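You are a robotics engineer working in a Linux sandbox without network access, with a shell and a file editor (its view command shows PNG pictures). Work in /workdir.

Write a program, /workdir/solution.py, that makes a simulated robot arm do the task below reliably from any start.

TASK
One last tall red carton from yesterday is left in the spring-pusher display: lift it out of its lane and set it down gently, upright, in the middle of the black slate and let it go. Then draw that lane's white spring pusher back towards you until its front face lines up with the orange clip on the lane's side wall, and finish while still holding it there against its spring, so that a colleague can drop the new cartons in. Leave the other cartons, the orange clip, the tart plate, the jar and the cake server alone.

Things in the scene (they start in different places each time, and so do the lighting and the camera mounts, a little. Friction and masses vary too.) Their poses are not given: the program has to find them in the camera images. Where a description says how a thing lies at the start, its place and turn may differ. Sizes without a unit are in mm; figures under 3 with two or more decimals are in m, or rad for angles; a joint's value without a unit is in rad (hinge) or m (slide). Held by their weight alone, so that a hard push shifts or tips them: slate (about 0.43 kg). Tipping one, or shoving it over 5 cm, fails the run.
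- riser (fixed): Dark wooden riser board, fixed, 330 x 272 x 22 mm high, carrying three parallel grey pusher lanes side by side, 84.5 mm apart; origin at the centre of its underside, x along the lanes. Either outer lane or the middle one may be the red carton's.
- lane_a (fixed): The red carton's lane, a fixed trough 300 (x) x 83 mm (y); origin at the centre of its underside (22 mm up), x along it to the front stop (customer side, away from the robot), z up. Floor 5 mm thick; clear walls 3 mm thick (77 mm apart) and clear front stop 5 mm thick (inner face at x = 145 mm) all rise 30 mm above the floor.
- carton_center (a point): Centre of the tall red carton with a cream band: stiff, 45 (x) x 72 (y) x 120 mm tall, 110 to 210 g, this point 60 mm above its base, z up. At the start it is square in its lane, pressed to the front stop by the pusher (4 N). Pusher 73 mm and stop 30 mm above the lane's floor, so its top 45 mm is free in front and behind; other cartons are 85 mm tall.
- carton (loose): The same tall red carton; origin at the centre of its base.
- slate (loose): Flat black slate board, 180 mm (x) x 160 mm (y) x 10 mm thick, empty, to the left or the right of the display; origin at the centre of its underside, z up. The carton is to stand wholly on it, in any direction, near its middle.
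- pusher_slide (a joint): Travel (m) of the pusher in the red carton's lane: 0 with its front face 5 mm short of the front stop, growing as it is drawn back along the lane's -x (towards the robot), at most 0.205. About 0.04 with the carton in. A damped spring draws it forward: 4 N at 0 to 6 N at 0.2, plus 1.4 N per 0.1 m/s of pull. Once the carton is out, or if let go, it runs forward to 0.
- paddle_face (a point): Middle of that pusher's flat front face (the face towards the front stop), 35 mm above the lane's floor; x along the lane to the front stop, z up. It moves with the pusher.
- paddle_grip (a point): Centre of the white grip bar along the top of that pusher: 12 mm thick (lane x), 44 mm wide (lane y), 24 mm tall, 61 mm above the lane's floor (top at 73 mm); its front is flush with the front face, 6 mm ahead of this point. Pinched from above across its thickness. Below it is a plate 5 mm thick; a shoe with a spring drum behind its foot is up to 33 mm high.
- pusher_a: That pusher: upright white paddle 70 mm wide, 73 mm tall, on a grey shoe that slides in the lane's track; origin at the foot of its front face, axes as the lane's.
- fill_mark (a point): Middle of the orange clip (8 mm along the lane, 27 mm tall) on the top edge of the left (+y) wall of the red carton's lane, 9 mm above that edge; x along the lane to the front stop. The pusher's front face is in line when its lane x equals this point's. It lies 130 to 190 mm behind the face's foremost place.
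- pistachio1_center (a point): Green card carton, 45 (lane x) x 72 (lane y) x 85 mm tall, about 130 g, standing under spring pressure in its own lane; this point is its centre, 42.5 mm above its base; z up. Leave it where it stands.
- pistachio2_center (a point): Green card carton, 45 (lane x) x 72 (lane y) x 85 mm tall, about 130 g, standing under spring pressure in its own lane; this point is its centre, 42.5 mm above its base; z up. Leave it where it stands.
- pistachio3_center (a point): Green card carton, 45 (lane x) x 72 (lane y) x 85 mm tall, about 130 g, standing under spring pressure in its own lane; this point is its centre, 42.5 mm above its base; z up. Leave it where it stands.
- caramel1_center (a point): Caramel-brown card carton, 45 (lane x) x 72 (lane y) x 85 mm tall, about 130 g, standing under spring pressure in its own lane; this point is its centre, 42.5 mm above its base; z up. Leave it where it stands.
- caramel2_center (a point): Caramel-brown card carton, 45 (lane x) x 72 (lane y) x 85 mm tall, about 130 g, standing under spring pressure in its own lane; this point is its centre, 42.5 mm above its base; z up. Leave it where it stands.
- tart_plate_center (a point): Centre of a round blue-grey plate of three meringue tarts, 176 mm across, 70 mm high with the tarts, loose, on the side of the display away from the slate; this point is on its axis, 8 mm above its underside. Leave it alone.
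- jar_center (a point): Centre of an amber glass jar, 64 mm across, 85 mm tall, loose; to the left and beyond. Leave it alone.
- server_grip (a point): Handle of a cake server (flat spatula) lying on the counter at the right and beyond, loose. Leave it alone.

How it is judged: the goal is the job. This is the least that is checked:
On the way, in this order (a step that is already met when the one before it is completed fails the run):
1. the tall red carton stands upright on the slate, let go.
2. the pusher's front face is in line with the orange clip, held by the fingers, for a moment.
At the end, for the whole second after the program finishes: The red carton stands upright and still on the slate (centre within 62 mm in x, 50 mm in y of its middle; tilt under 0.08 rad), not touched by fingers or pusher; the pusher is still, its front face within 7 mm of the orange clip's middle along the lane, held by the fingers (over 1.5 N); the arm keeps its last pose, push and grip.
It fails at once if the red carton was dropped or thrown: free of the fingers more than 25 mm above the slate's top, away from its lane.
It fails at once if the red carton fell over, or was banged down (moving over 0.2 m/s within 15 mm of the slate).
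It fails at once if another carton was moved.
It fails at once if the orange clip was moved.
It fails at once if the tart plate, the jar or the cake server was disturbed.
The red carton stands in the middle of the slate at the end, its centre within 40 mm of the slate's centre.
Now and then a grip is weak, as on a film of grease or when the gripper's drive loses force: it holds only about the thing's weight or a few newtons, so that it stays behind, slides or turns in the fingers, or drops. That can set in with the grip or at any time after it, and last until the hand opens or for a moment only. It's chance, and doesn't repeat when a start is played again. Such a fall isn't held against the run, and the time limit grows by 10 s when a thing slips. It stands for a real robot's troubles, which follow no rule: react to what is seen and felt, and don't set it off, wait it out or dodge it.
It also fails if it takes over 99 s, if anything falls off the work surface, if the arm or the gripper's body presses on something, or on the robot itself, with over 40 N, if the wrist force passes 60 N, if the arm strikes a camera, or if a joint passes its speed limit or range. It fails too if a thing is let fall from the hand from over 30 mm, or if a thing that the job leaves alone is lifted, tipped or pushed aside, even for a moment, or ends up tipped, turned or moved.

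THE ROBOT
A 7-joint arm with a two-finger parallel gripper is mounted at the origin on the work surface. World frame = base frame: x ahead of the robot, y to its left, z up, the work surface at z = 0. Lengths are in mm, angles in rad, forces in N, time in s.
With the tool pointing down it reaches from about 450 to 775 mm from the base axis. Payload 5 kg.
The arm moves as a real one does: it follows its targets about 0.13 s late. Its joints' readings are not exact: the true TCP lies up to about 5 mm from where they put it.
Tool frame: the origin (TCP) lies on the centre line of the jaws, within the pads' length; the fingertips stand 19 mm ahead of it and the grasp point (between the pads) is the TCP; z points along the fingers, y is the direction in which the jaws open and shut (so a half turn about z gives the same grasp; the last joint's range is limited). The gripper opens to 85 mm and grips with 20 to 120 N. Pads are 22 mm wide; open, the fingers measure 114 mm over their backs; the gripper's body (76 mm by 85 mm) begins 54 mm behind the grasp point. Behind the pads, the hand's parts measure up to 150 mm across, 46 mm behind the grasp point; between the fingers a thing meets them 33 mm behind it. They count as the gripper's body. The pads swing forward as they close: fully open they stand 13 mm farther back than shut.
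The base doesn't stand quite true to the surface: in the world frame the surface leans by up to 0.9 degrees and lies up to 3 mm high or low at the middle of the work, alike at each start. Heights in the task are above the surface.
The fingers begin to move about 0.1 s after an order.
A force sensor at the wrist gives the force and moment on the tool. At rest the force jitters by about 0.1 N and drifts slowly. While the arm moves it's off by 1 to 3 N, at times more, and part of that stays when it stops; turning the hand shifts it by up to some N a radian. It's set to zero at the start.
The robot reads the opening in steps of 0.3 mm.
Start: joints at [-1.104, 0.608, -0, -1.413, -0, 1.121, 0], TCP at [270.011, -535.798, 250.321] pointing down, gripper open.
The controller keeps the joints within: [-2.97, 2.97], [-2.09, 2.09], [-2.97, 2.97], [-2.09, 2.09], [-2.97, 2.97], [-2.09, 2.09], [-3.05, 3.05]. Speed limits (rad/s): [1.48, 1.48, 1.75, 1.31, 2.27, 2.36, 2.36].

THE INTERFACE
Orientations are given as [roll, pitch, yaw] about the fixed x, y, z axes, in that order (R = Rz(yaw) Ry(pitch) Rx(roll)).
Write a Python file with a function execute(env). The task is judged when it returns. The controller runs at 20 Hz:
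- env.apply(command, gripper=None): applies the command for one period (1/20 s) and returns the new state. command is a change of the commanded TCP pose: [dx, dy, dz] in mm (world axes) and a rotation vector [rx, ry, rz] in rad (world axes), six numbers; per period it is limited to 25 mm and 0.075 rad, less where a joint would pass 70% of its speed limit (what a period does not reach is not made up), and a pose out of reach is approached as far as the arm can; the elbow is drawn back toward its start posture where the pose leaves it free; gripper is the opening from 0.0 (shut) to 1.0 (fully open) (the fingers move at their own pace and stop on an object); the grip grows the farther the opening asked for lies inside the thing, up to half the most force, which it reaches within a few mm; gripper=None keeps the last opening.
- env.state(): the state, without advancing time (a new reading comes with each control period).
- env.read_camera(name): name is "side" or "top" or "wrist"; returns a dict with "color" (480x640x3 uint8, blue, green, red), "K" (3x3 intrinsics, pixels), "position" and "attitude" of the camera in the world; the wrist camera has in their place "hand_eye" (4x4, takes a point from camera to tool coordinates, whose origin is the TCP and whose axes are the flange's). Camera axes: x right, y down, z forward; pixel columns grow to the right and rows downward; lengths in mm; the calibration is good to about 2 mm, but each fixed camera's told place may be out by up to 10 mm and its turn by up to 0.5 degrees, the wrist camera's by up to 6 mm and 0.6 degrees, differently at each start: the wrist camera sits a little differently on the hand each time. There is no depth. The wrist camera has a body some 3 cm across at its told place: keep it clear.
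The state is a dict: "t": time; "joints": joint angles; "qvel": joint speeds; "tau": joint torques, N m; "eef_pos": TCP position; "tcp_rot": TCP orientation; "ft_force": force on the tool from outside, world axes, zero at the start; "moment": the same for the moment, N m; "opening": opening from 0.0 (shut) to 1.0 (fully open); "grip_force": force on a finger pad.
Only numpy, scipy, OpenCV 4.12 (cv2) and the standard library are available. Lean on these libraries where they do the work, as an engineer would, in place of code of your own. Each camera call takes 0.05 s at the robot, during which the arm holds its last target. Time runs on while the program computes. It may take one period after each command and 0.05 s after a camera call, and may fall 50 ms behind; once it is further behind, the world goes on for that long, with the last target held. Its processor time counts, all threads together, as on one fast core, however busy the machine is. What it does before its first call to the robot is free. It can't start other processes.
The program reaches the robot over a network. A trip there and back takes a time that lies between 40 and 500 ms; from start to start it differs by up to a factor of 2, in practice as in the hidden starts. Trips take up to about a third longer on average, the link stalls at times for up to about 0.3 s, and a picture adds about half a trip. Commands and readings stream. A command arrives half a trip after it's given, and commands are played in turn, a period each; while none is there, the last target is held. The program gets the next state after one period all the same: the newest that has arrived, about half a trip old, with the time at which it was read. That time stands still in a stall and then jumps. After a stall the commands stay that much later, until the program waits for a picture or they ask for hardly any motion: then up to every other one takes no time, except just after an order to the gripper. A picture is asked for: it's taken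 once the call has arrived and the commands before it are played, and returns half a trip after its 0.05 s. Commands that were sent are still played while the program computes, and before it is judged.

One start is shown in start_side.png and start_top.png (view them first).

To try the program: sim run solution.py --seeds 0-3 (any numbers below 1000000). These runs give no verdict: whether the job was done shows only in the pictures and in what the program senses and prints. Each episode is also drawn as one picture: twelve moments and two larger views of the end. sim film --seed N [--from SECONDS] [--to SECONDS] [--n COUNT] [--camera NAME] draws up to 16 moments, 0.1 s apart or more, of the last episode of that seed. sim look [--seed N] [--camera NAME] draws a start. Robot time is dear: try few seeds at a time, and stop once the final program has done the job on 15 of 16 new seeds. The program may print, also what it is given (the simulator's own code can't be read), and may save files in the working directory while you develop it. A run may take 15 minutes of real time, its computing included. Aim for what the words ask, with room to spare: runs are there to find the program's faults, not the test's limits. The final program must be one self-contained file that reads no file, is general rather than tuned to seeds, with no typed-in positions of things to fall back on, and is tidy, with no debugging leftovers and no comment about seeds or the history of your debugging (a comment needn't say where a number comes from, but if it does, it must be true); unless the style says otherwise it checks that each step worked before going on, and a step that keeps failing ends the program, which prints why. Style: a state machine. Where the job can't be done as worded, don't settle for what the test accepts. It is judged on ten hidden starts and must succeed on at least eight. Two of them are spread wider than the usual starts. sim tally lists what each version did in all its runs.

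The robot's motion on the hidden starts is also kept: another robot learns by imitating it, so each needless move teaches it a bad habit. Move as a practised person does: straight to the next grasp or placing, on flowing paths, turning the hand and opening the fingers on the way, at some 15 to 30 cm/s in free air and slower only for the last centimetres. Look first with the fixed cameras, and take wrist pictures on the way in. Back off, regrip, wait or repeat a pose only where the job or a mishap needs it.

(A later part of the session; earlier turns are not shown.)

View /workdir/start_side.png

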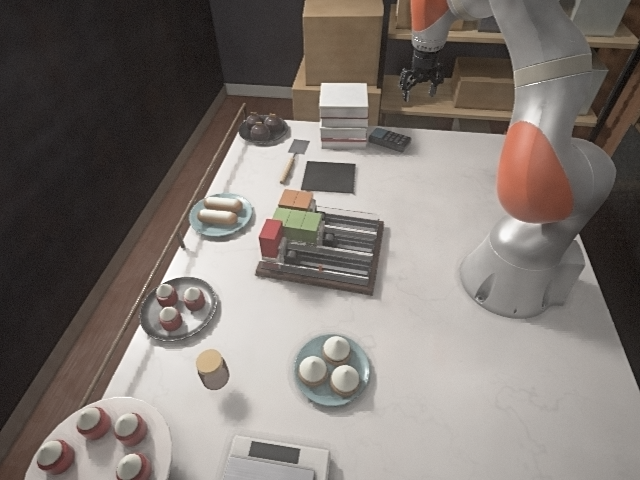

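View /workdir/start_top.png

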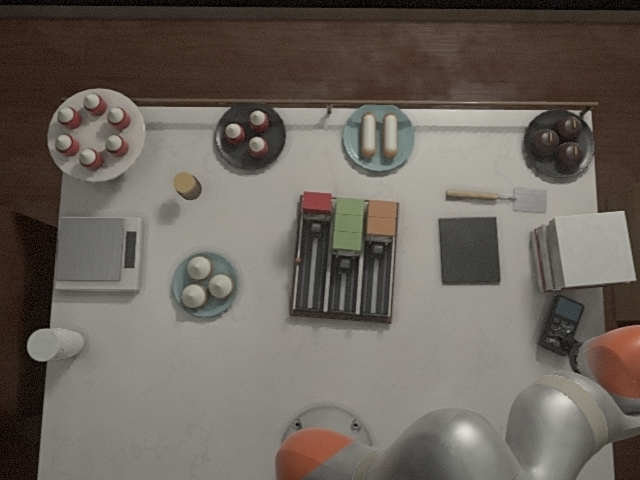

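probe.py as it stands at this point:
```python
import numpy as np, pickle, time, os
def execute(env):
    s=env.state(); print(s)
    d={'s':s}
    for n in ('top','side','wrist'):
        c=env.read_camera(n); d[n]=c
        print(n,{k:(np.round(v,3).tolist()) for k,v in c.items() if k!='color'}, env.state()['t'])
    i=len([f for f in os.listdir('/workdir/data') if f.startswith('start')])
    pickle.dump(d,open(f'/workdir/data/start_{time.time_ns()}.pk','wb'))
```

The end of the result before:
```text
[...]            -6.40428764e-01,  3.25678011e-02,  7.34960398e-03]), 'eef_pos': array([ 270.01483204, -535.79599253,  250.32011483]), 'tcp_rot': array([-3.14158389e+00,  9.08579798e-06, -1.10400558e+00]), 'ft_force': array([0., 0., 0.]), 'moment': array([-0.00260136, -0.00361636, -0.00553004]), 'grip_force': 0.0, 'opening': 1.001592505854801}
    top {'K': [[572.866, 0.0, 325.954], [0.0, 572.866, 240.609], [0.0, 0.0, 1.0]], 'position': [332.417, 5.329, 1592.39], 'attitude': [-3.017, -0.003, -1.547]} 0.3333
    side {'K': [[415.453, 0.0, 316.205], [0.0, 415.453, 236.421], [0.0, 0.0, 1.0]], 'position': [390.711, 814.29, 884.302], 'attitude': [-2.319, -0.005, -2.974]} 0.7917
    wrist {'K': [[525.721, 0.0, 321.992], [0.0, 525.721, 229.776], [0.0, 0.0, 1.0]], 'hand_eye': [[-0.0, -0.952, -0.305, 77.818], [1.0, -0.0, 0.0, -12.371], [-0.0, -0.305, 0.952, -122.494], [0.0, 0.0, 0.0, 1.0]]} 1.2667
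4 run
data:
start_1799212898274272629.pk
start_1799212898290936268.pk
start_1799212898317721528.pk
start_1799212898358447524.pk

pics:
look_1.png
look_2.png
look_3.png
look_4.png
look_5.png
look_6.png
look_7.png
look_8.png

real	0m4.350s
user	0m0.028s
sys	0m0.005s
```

```bash
cd /workdir; python3 -c "
import cv2,numpy as np,pickle,glob
o=[];p=[]
for f in sorted(glob.glob('data/start*')):
    d=pickle.load(open(f,'rb'))
    o.append(cv2.resize(d['top']['color'][170:350,210:440],None,fx=4,fy=4,interpolation=cv2.INTER_CUBIC))
    p.append(cv2.resize(d['side']['color'][150:330,210:440],None,fx=4,fy=4,interpolation=cv2.INTER_CUBIC))
cv2.imwrite('m.png',np.vstack([np.hstack(o[:2]),np.hstack(o[2:])]))
cv2.imwrite('m2.png',np.vstack([np.hstack(p[:2]),np.hstack(p[2:])]))
"
```

View /workdir/m.png

View /workdir/m2.png

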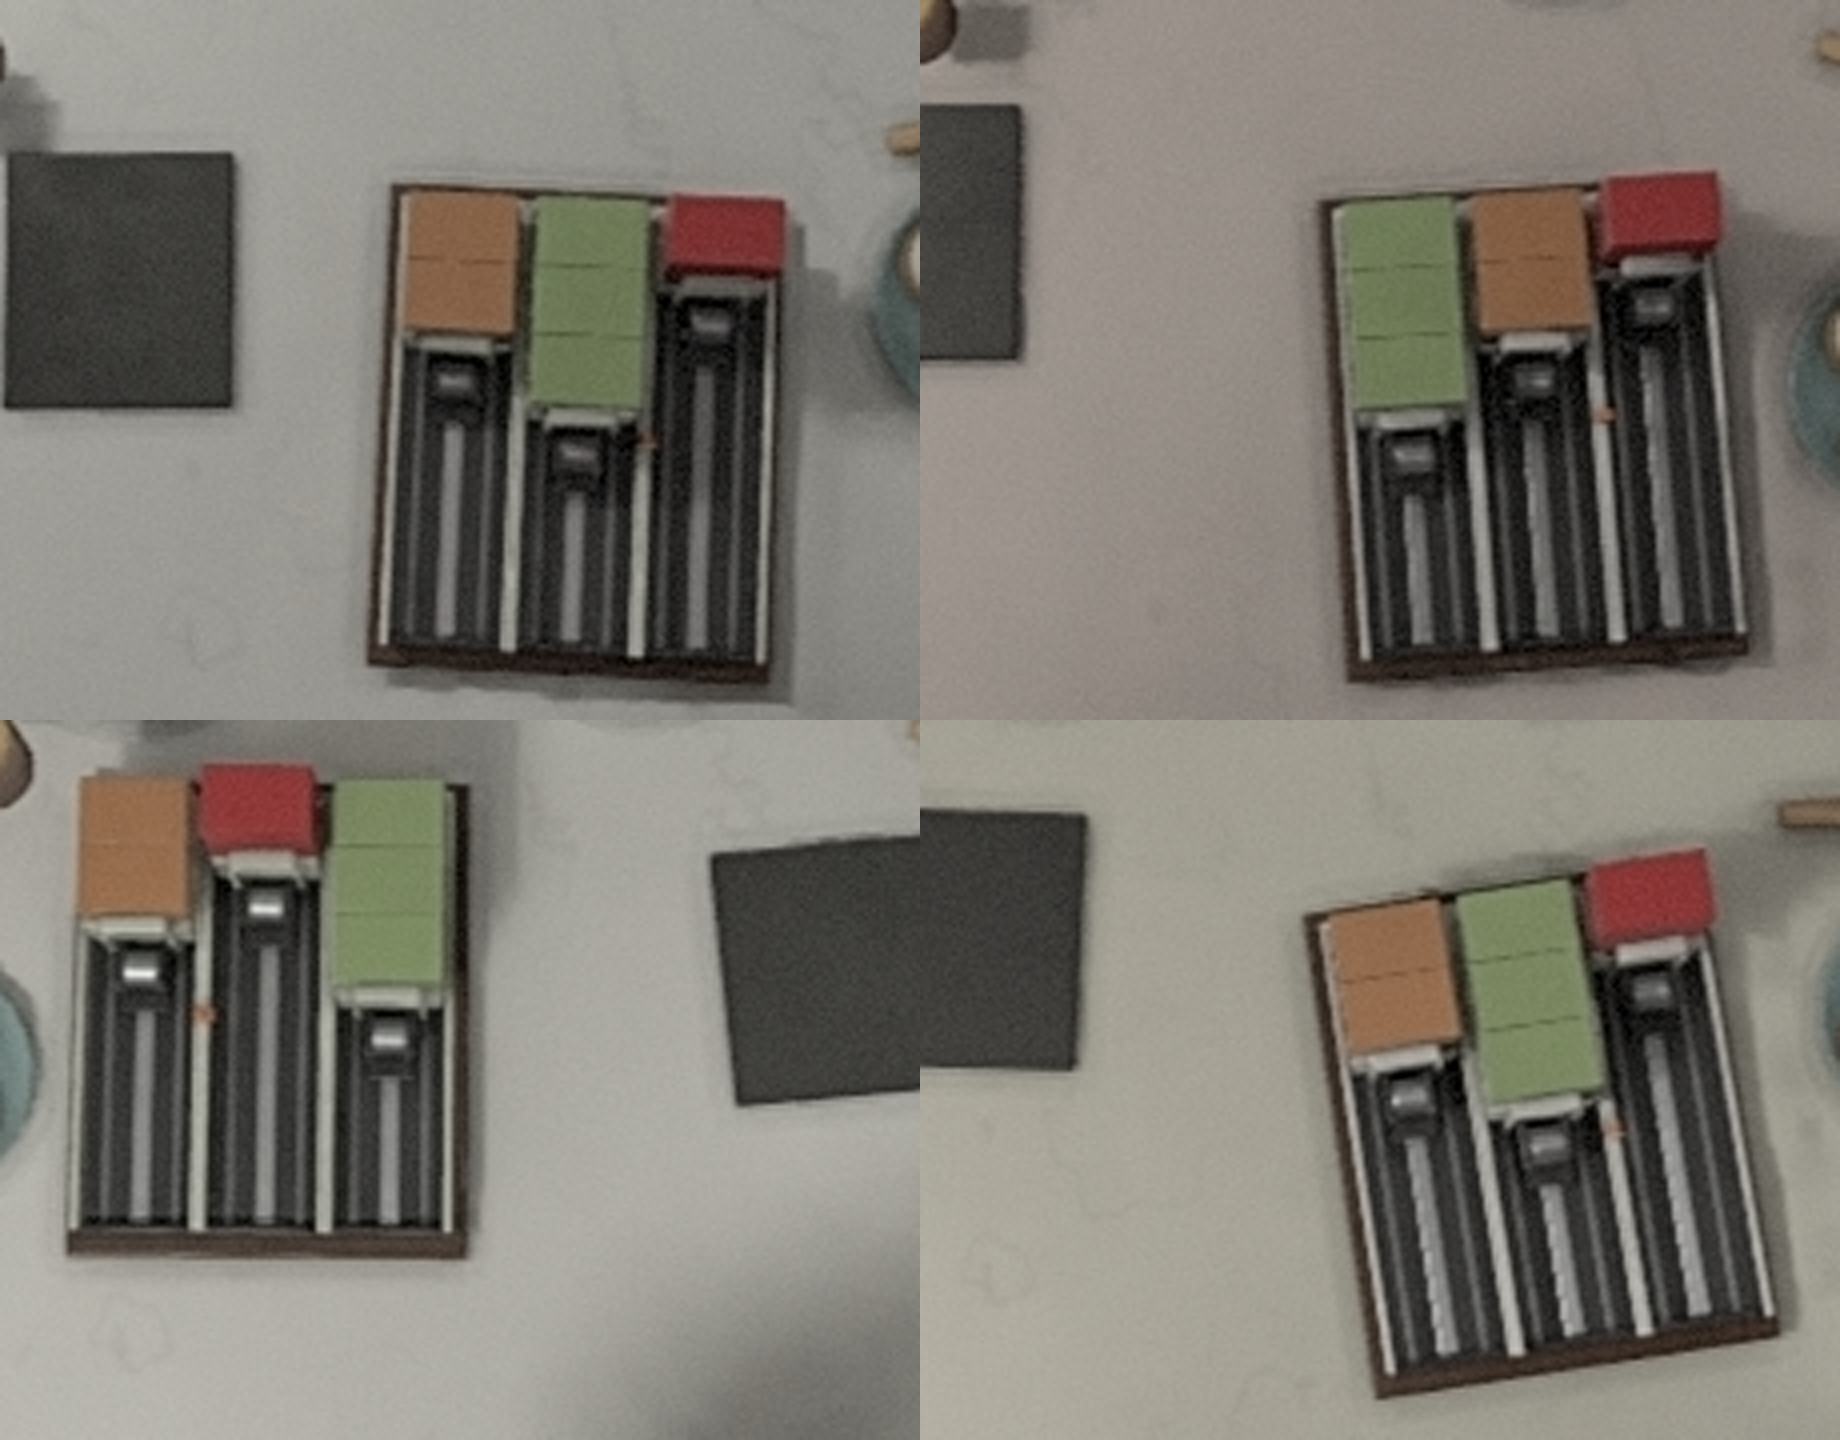

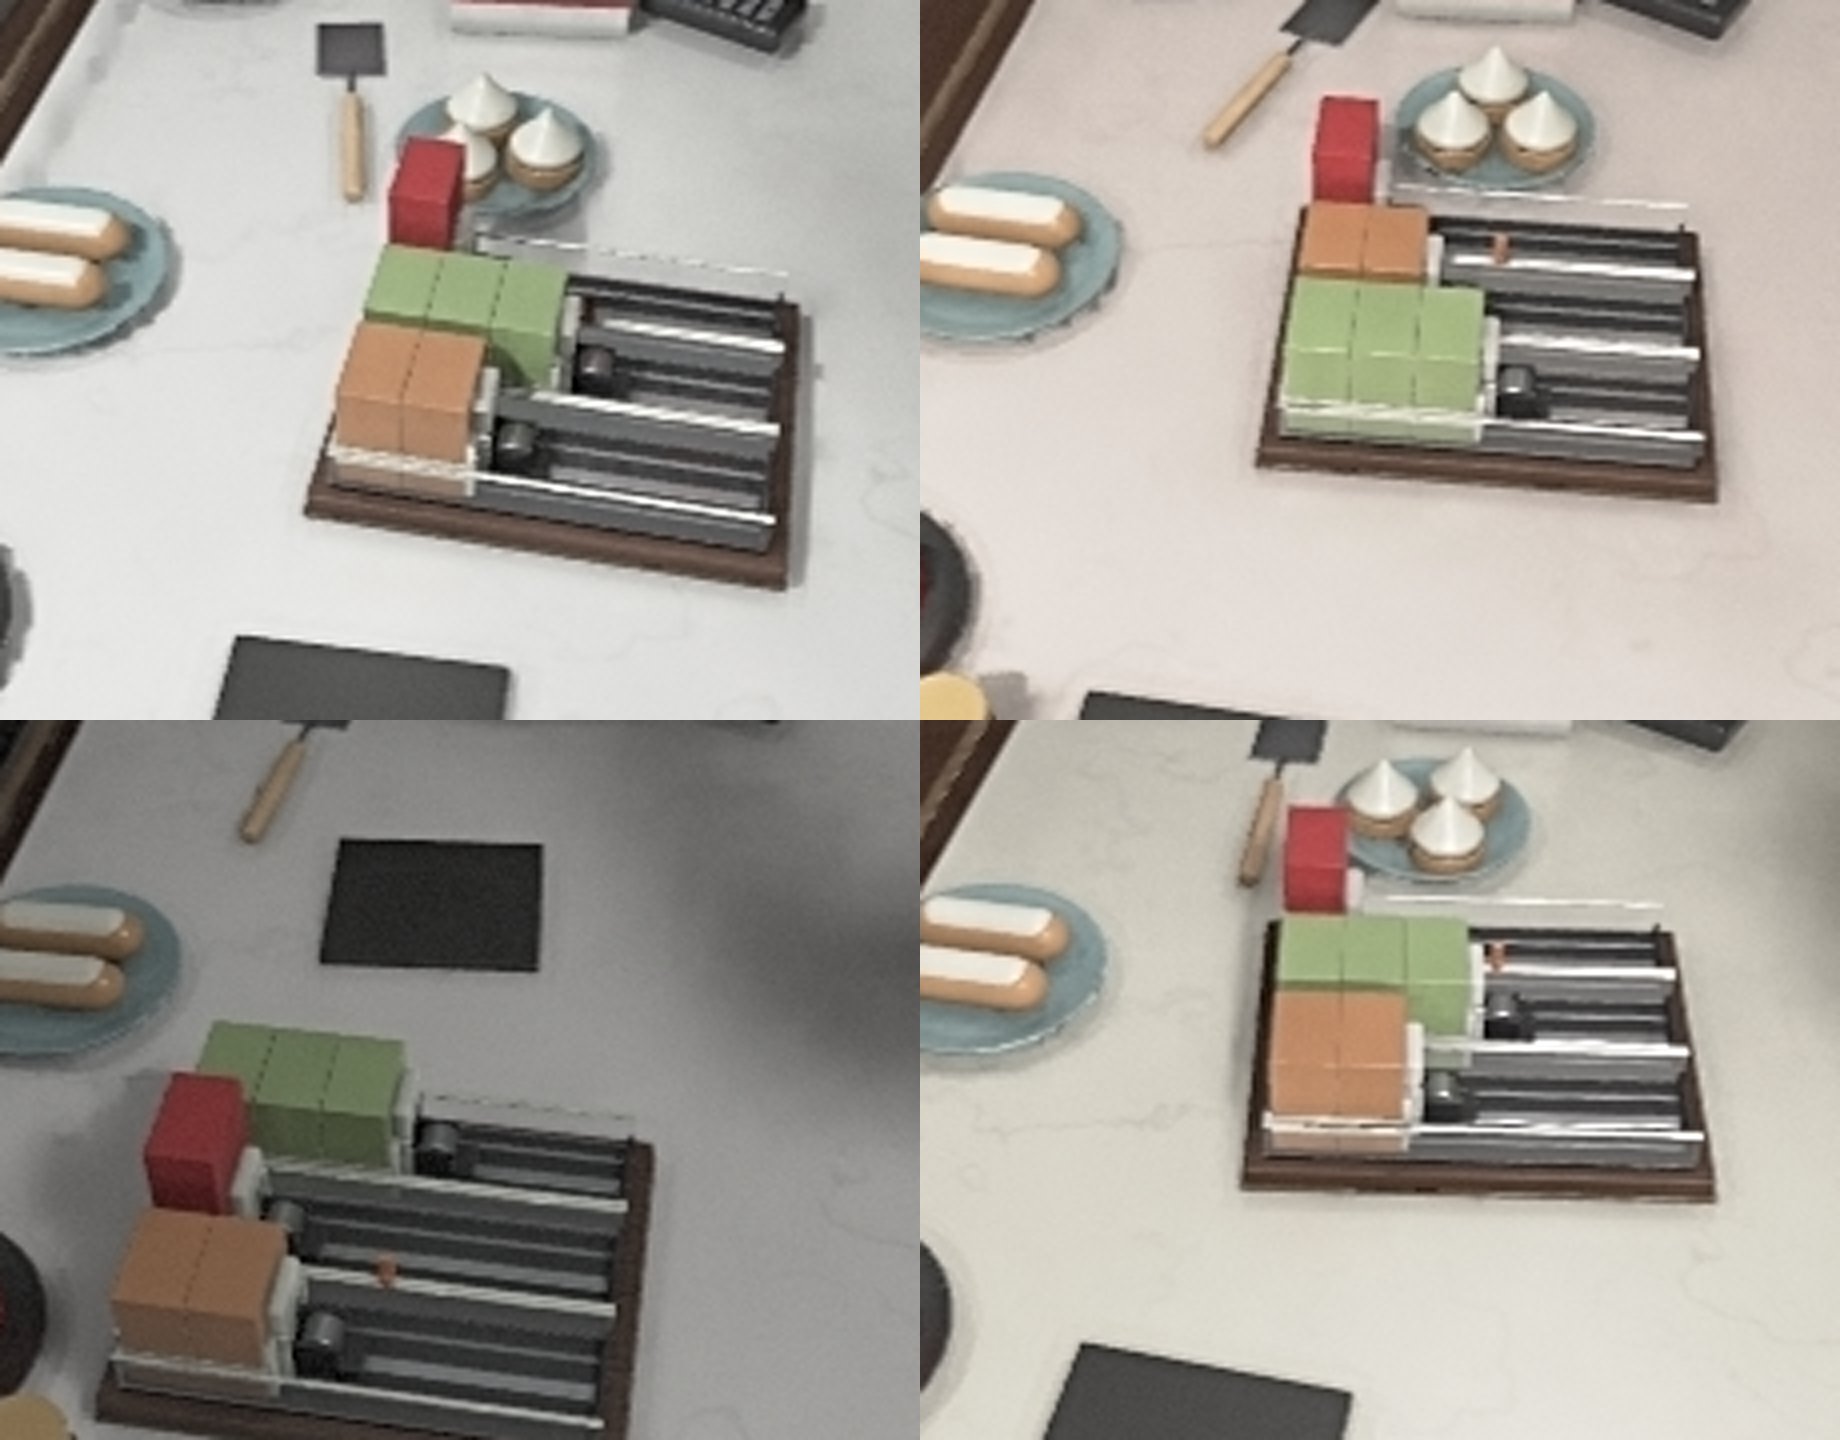

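```bash
cd /workdir; cat > base.py <<'E'
import numpy as np, cv2
from scipy.spatial.transform import Rotation as Rot
from scipy.optimize import least_squares
from scipy.ndimage import map_coordinates, gaussian_filter1d
DT=0.05
def pose(p,R):
    T=np.eye(4);T[:3,:3]=R.as_matrix();T[:3,3]=p;return T
def apply(T,p): return np.asarray(p,float)@T[:3,:3].T+T[:3,3]
def down(yaw): return Rot.from_euler('xyz',[np.pi,0,yaw])
class View:
    def __init__(s,img,K,T): s.img,s.K,s.T=img,np.asarray(K),T
    def project(s,p):
        c=apply(np.linalg.inv(s.T),p)@s.K.T
        return c[...,:2]/c[...,2:]
    def plan(s,z,lo,hi,res):
        # rows = x, cols = y
        M=s.K@np.linalg.inv(s.T)[:3]@np.array([[0,res,lo[0]],[res,0,lo[1]],[0,0,z],[0,0,1]])
        return cv2.warpPerspective(s.img,M,(int((hi[1]-lo[1])/res),int((hi[0]-lo[0])/res)),flags=cv2.INTER_LINEAR|cv2.WARP_INVERSE_MAP,borderMode=cv2.BORDER_REPLICATE)
def fixed(c): return View(c['color'],c['K'],pose(c['position'],Rot.from_euler('xyz',c['attitude'])))
def red(img):
    f=cv2.GaussianBlur(img,(3,3),0).astype(np.float32)+4
    b,g,r=cv2.split(f)
    return ((r>1.7*g)&(r>1.5*b)&(g-b<0.18*(r-b))&(r>40)).astype(np.uint8)
LO,HI=np.array([300,-620.]),np.array([900,620.])
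def coarse(v):
    im=v.plan(147,LO,HI,2)
    m=cv2.morphologyEx(red(im),cv2.MORPH_OPEN,np.ones((9,9)))
    n,l,st,ce=cv2.connectedComponentsWithStats(m)
    i=1+np.argmax(st[1:,4]); c=LO+2*ce[i][::-1]
    g=cv2.cvtColor(v.plan(57,c-[280,130],c+[30,130],2),cv2.COLOR_BGR2GRAY).astype(np.float32)
    g=cv2.GaussianBlur(g,(0,0),1.2)
    z=cv2.Scharr(g,-1,0,1)+1j*cv2.Scharr(g,-1,1,0)
    yaw=np.angle(np.sum(z**4/(abs(z)**2+1)))/4
    g=cv2.cvtColor(v.plan(10,LO,HI,2),cv2.COLOR_BGR2GRAY);g=cv2.GaussianBlur(g,(5,5),0)
    best=(9,)
    for th in range(30,130,10):
        m=cv2.morphologyEx((g<th).astype(np.uint8),cv2.MORPH_OPEN,np.ones((9,9)))
        for k in cv2.findContours(m,cv2.RETR_LIST,cv2.CHAIN_APPROX_SIMPLE)[0]:
            (u,w),(a,b),an=cv2.minAreaRect(k)
            if min(a,b)<60: continue
            e=abs(max(a,b)/90-1)+abs(min(a,b)/80-1)+1-cv2.contourArea(k)/a/b
            if e<best[0]: best=(e,LO+2*np.array([w,u]),an,a,b)
    return c,yaw,best,st[1:,4]
E
python3 -c "
from base import *
import pickle,glob
for f in sorted(glob.glob('data/start*')):
    d=pickle.load(open(f,'rb')); print(coarse(fixed(d['top'])))
"
cat base.py - > probe.py <<'E'
import pickle,time
def execute(env):
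    s=env.state(); P=s['eef_pos'].copy(); R=Rot.from_euler('xyz',s['tcp_rot'])
    d={'top':env.read_camera('top'),'w':[],'log':[]}
    c,yaw,sl,_=coarse(fixed(d['top']));print(c,yaw,sl)
    ex=np.array([np.cos(yaw),np.sin(yaw),0])
    def go(p,r,v=200):
        nonlocal P,R
        n=int(np.linalg.norm(p-P)/v/DT*1.57)+4
        dp=p-P;dr=(r*R.inv()).as_rotvec()
        for k in np.diff((1-np.cos(np.linspace(0,np.pi,n+1)))/2):
            d['log'].append((P.copy(),env.apply(np.r_[dp*k,dr*k])));P=P+dp*k
        R=r
    def pic():
        w=env.read_camera('wrist');s=env.state();d['w'].append((w,s));print(s['t'],s['eef_pos']-P,s['ft_force'])
    go(np.r_[c,235]-50*ex,down(yaw-np.pi/2));pic();pic()
    go(np.r_[c,195],down(yaw-np.pi/2));pic();pic()
    pickle.dump(d,open(f'/workdir/data/look_{int(c[0])}_{int(c[1])}.pk','wb'))
E
sim run probe.py --seeds 1,3,4,5
```

```text
(array([ 546.97729988, -159.29032258]), np.float32(-0.021479925), (0.05308832482859782, array([527.82762146, 245.89575195]), 88.56790161132812, 90.09684753417969, 78.72539520263672), array([837], dtype=int32))
(array([ 587.14123007, -188.18451025]), np.float32(0.07863969), (0.04528015955636, array([589.88531494, 319.78436279]), 88.26429748535156, 90.50390625, 80.3570556640625), array([878], dtype=int32))
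(array([654.33613445, 136.68277311]), np.float32(-0.028085118), (0.04234938484781081, array([ 564.31176758, -251.05297852]), 85.60128784179688, 90.27178955078125, 79.9177474975586), array([952,  68], dtype=int32))
(array([ 600.12042503, -182.59976387]), np.float32(0.13914508), (0.03612062964490215, array([601.58670044, 272.01422119]), 1.9749339818954468, 80.57280731201172, 90.01546478271484), array([847], dtype=int32))
seed 1: ran (10.67 s)
  peaks (forces smoothed over 0.04 s; joint_speed as a share of its limit): {'wrist_N': 1.09, 'joint_speed': 0.26}
  printed:
    [654.33613445 136.68277311] -0.028085118 (0.04234938484781081, array([ 564.31176758, -251.05297852]), 85.60128784179688, 90.27178955078125, 79.9177474975586)
    7.0083 [-0.02611643 -0.03990918  0.00234   ] [0.1286247  0.06011606 0.04204543]
    7.4917 [-0.0012641   0.00868022  0.00395917] [-0.02123953  0.09699741 -0.03924046]
    8.7417 [-0.28031192 -0.01433968  0.13279199] [-0.16070043 -0.02099483 -0.12677687]
    9.1833 [-0.00410695  0.00167069  0.00193864] [-0.33192159  0.11691769  0.15747389]
seed 3: ran (8.15 s)
  peaks (forces smoothed over 0.04 s; joint_speed as a share of its limit): {'wrist_N': 1.08, 'joint_speed': 0.24}
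  printed:
    [ 546.97729988 -159.29032258] -0.021479925 (0.05308832482859782, array([527.82762146, 245.89575195]), 88.56790161132812, 90.09684753417969, 78.72539520263672)
    4.5167 [-0.08579697 -0.12353789  0.00358856] [-0.57314584 -0.36172844 -0.33496611]
    4.9667 [-0.00523541 -0.00391843 -0.00202195] [-0.49613273 -0.35828817 -0.07240378]
    6.2167 [-0.35692479  0.0284956   0.20384663] [-0.22526836 -0.33188975 -0.14658673]
    6.6917 [-0.00102651 -0.00016335  0.00322092] [-0.06906882 -0.15360049 -0.10399547]
seed 4: ran (9.7 s)
  peaks (forces smoothed over 0.04 s; joint_speed as a share of its limit): {'wrist_N': 2.12, 'joint_speed': 0.24}
  printed:
    [642.81455399 -21.19953052] -0.045521777 (0.03763078674150189, array([ 396.56666565, -230.18295288]), 87.33700561523438, 90.22804260253906, 79.79745483398438)
    5.9 [-0.10309157 -0.13360391 -0.00397464] [0.2522658  0.42311748 0.16153255]
    6.4833 [-0.0027281   0.00663336 -0.00182494] [ 0.15760773  0.44049627 -0.19708734]
    7.7417 [-0.51897312  0.02311096  0.27727126] [ 0.6421764   0.434055   -0.37897312]
    8.25 [-0.00368262  0.00771316  0.00498079] [ 0.70656876  0.79372432 -0.27253418]
seed 5: ran (10.6 s)
  peaks (forces smoothed over 0.04 s; joint_speed as a share of its limit): {'wrist_N': 1.87, 'joint_speed': 0.25}
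  printed:
    [572.8804878  113.71463415] -0.049805515 (0.04410237501841752, array([482.00720215, 345.359375  ]), 87.0643310546875, 89.03683471679688, 80.33033752441406)
    6.6833 [-0.0548953  -0.09923351 -0.00020975] [ 0.75625713 -0.4296739  -0.02733371]
    7.275 [-0.00552185 -0.00247093 -0.00016796] [ 0.71738249 -0.6177822   0.069964  ]
    8.5417 [-0.22114994 -0.00316533  0.10994196] [0.70959742 0.31673255 0.01844167]
    9.15 [ 0.00032352 -0.00739245 -0.00035822] [ 0.49983677 -0.12097152  0.23703469]
seed 1 drawn, picture: /workdir/pics/film_8_1.png
seed 3 drawn, picture: /workdir/pics/film_8_3.png
seed 4 drawn, picture: /workdir/pics/film_8_4.png
seed 5 drawn, picture: /workdir/pics/film_8_5.png
4 run
```

```bash
cd /workdir; python3 -c "
import cv2,numpy as np,pickle,glob
o=[];p=[]
for f in sorted(glob.glob('data/look*')):
    d=pickle.load(open(f,'rb'));print(f)
    o.append(np.hstack([d['w'][i][0]['color'] for i in (0,1,2)]))
cv2.imwrite('m.png',np.vstack(o))
"
```

View /workdir/m.png

```text
data/look_546_-159.pk
data/look_572_113.pk
data/look_642_-21.pk
data/look_654_136.pk
```

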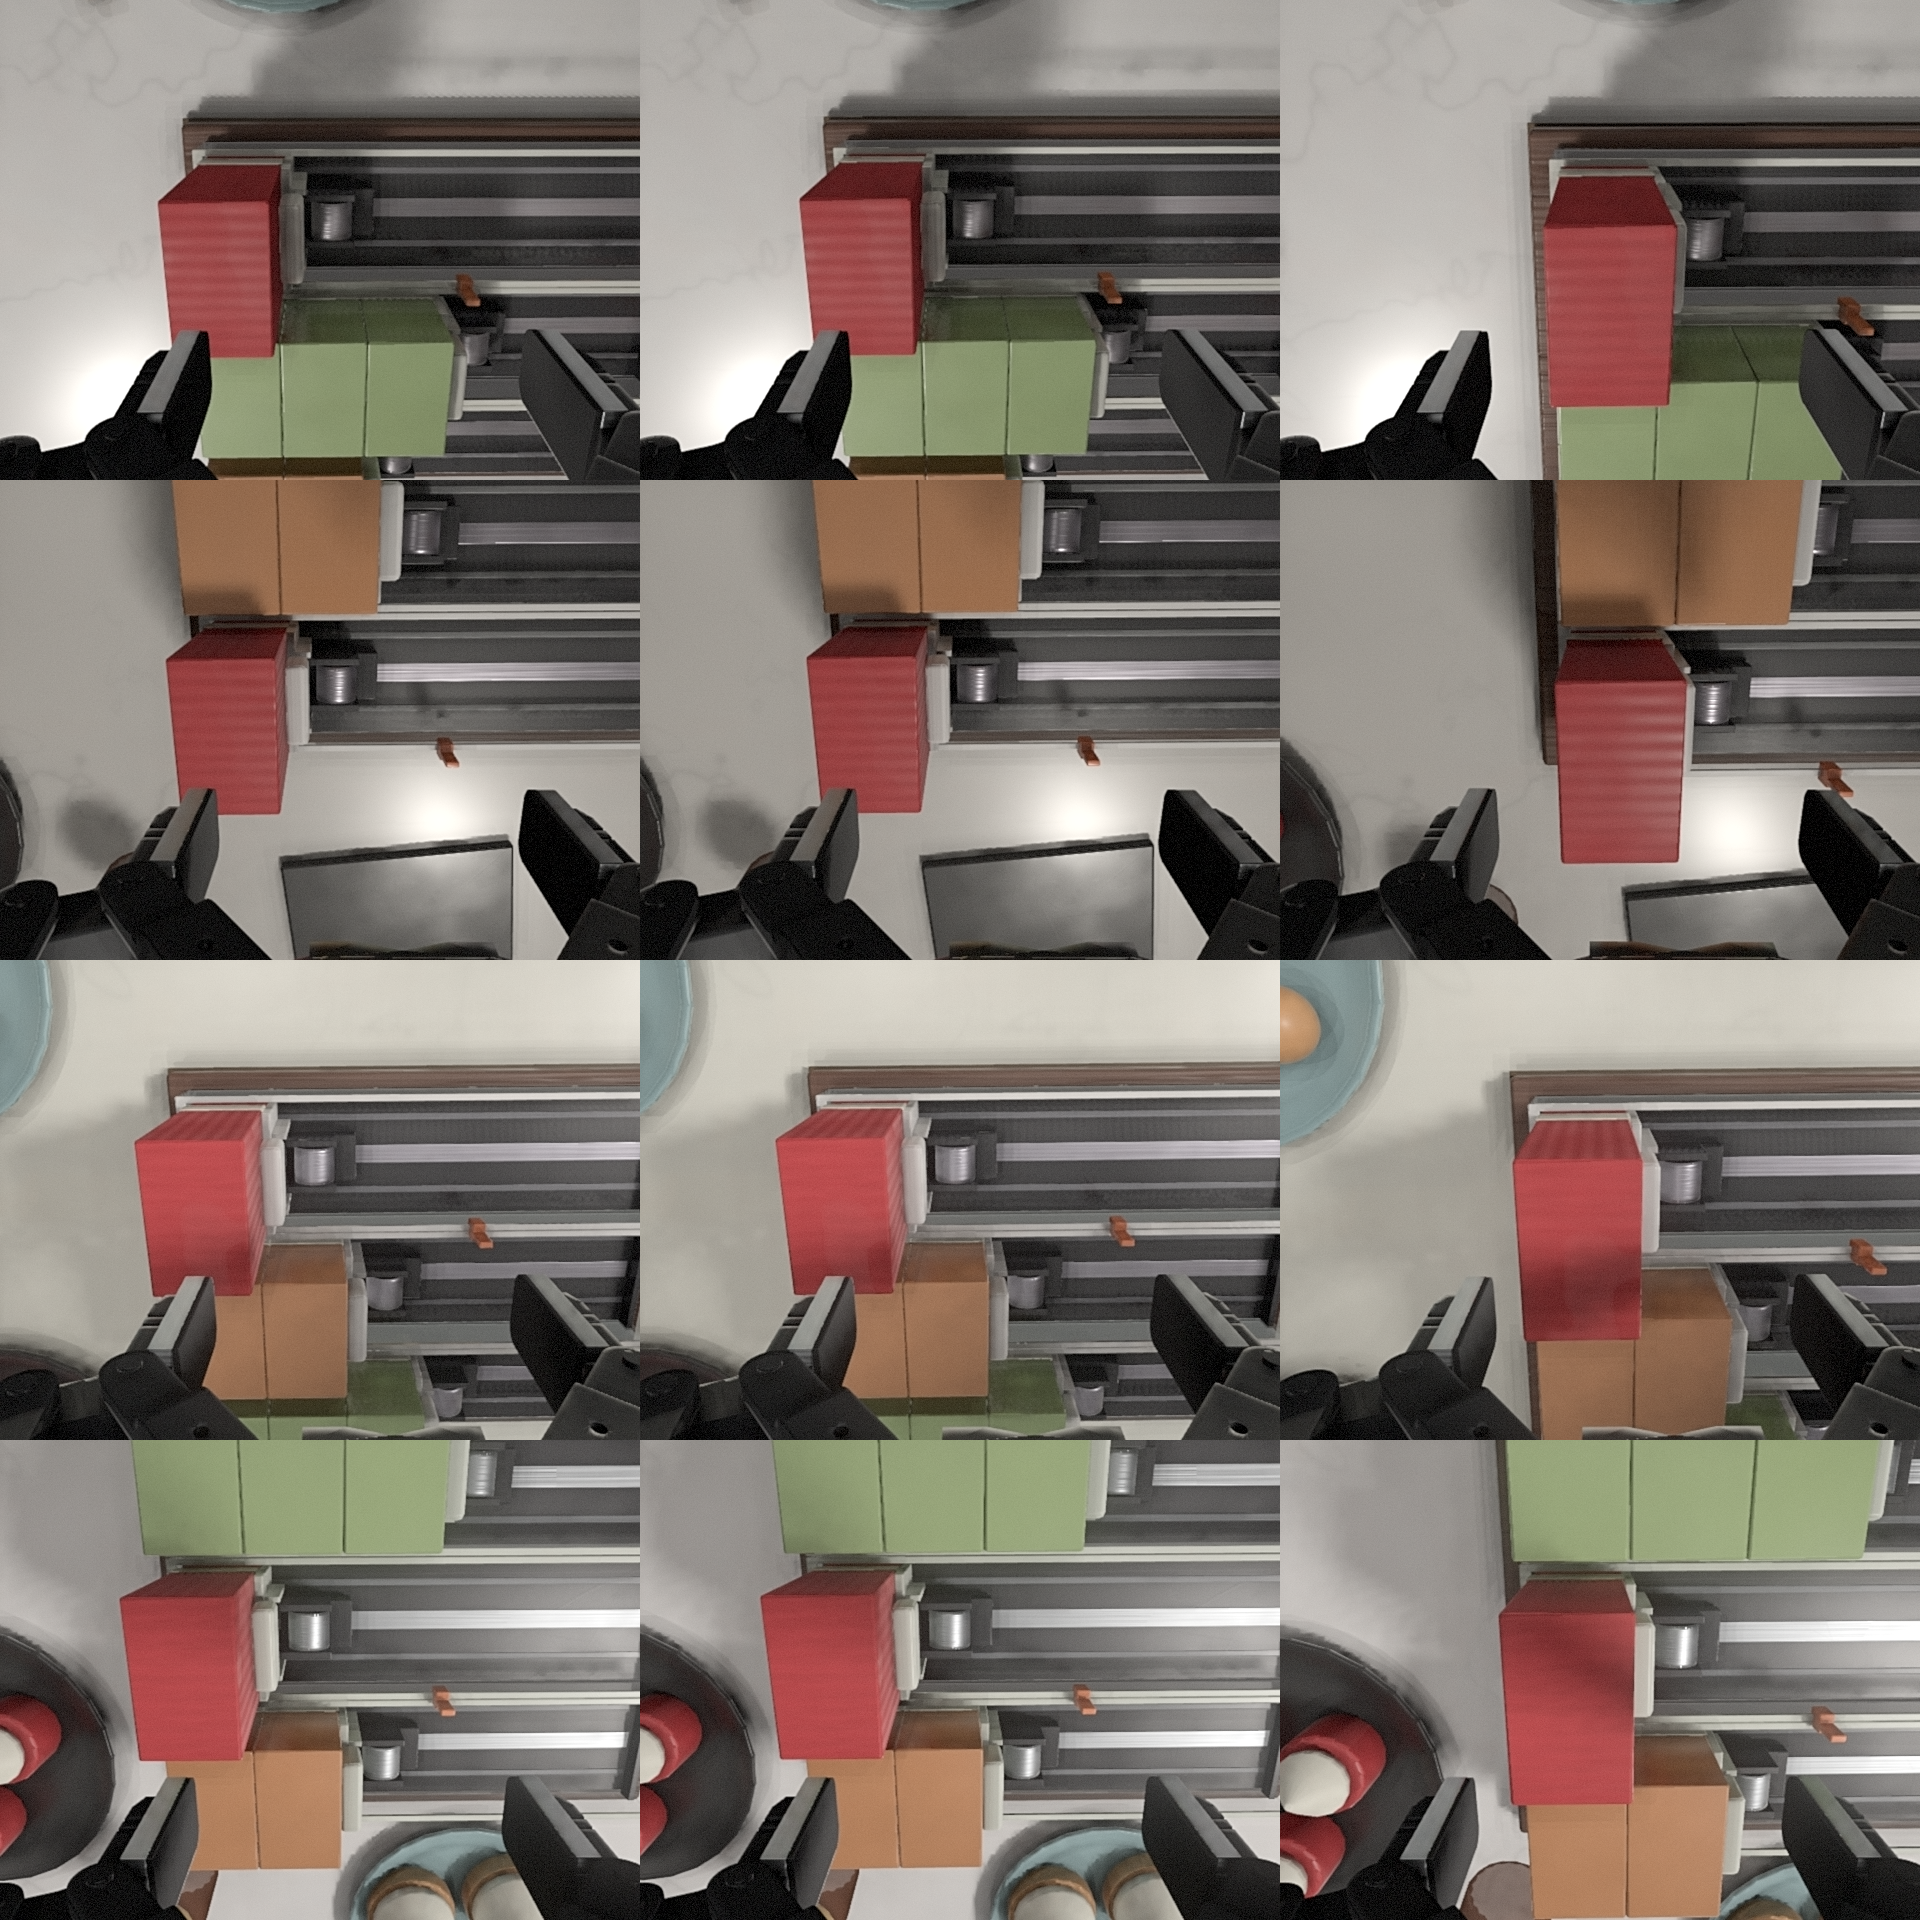

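```bash
cd /workdir; python3 -c "
import cv2,numpy as np,pickle,glob
o=[];p=[]
g=lambda im:(255*(im/255)**0.6).astype(np.uint8)
for f in sorted(glob.glob('data/start*')):
    d=pickle.load(open(f,'rb'));im=d['wrist']['color']
    o.append(cv2.resize(g(np.hstack([im[290:480,90:250],im[290:480,480:640]])),None,fx=3,fy=3,interpolation=cv2.INTER_CUBIC))
cv2.imwrite('m.png',np.vstack([np.hstack(o[:2]),np.hstack(o[2:])]))
for f,(u,v) in zip(sorted(glob.glob('data/look*')),[(468,290),(448,272),(481,272),(444,260)]):
    d=pickle.load(open(f,'rb'));im=d['w'][1][0]['color']
    p.append(cv2.resize(im[v-30:v+30,u-30:u+30],None,fx=8,fy=8,interpolation=cv2.INTER_CUBIC))
    print(im[v-12:v+14:3,u].tolist())
cv2.imwrite('m2.png',np.hstack(p))
"
```

View /workdir/m.png

View /workdir/m2.png

```text
[[54, 73, 115], [28, 46, 85], [27, 45, 81], [6, 24, 60], [33, 52, 90], [32, 50, 87], [28, 45, 77], [47, 61, 90], [61, 71, 90]]
[[33, 47, 85], [30, 45, 86], [36, 49, 85], [32, 45, 80], [20, 35, 75], [25, 41, 84], [25, 42, 84], [76, 93, 138], [153, 167, 199]]
[[51, 68, 115], [88, 109, 167], [65, 88, 148], [68, 89, 146], [52, 72, 127], [57, 77, 132], [46, 66, 118], [57, 77, 128], [74, 89, 127]]
[[52, 67, 104], [107, 132, 190], [103, 130, 192], [64, 85, 135], [58, 74, 118], [66, 83, 128], [61, 81, 129], [119, 144, 202], [134, 157, 210]]
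```

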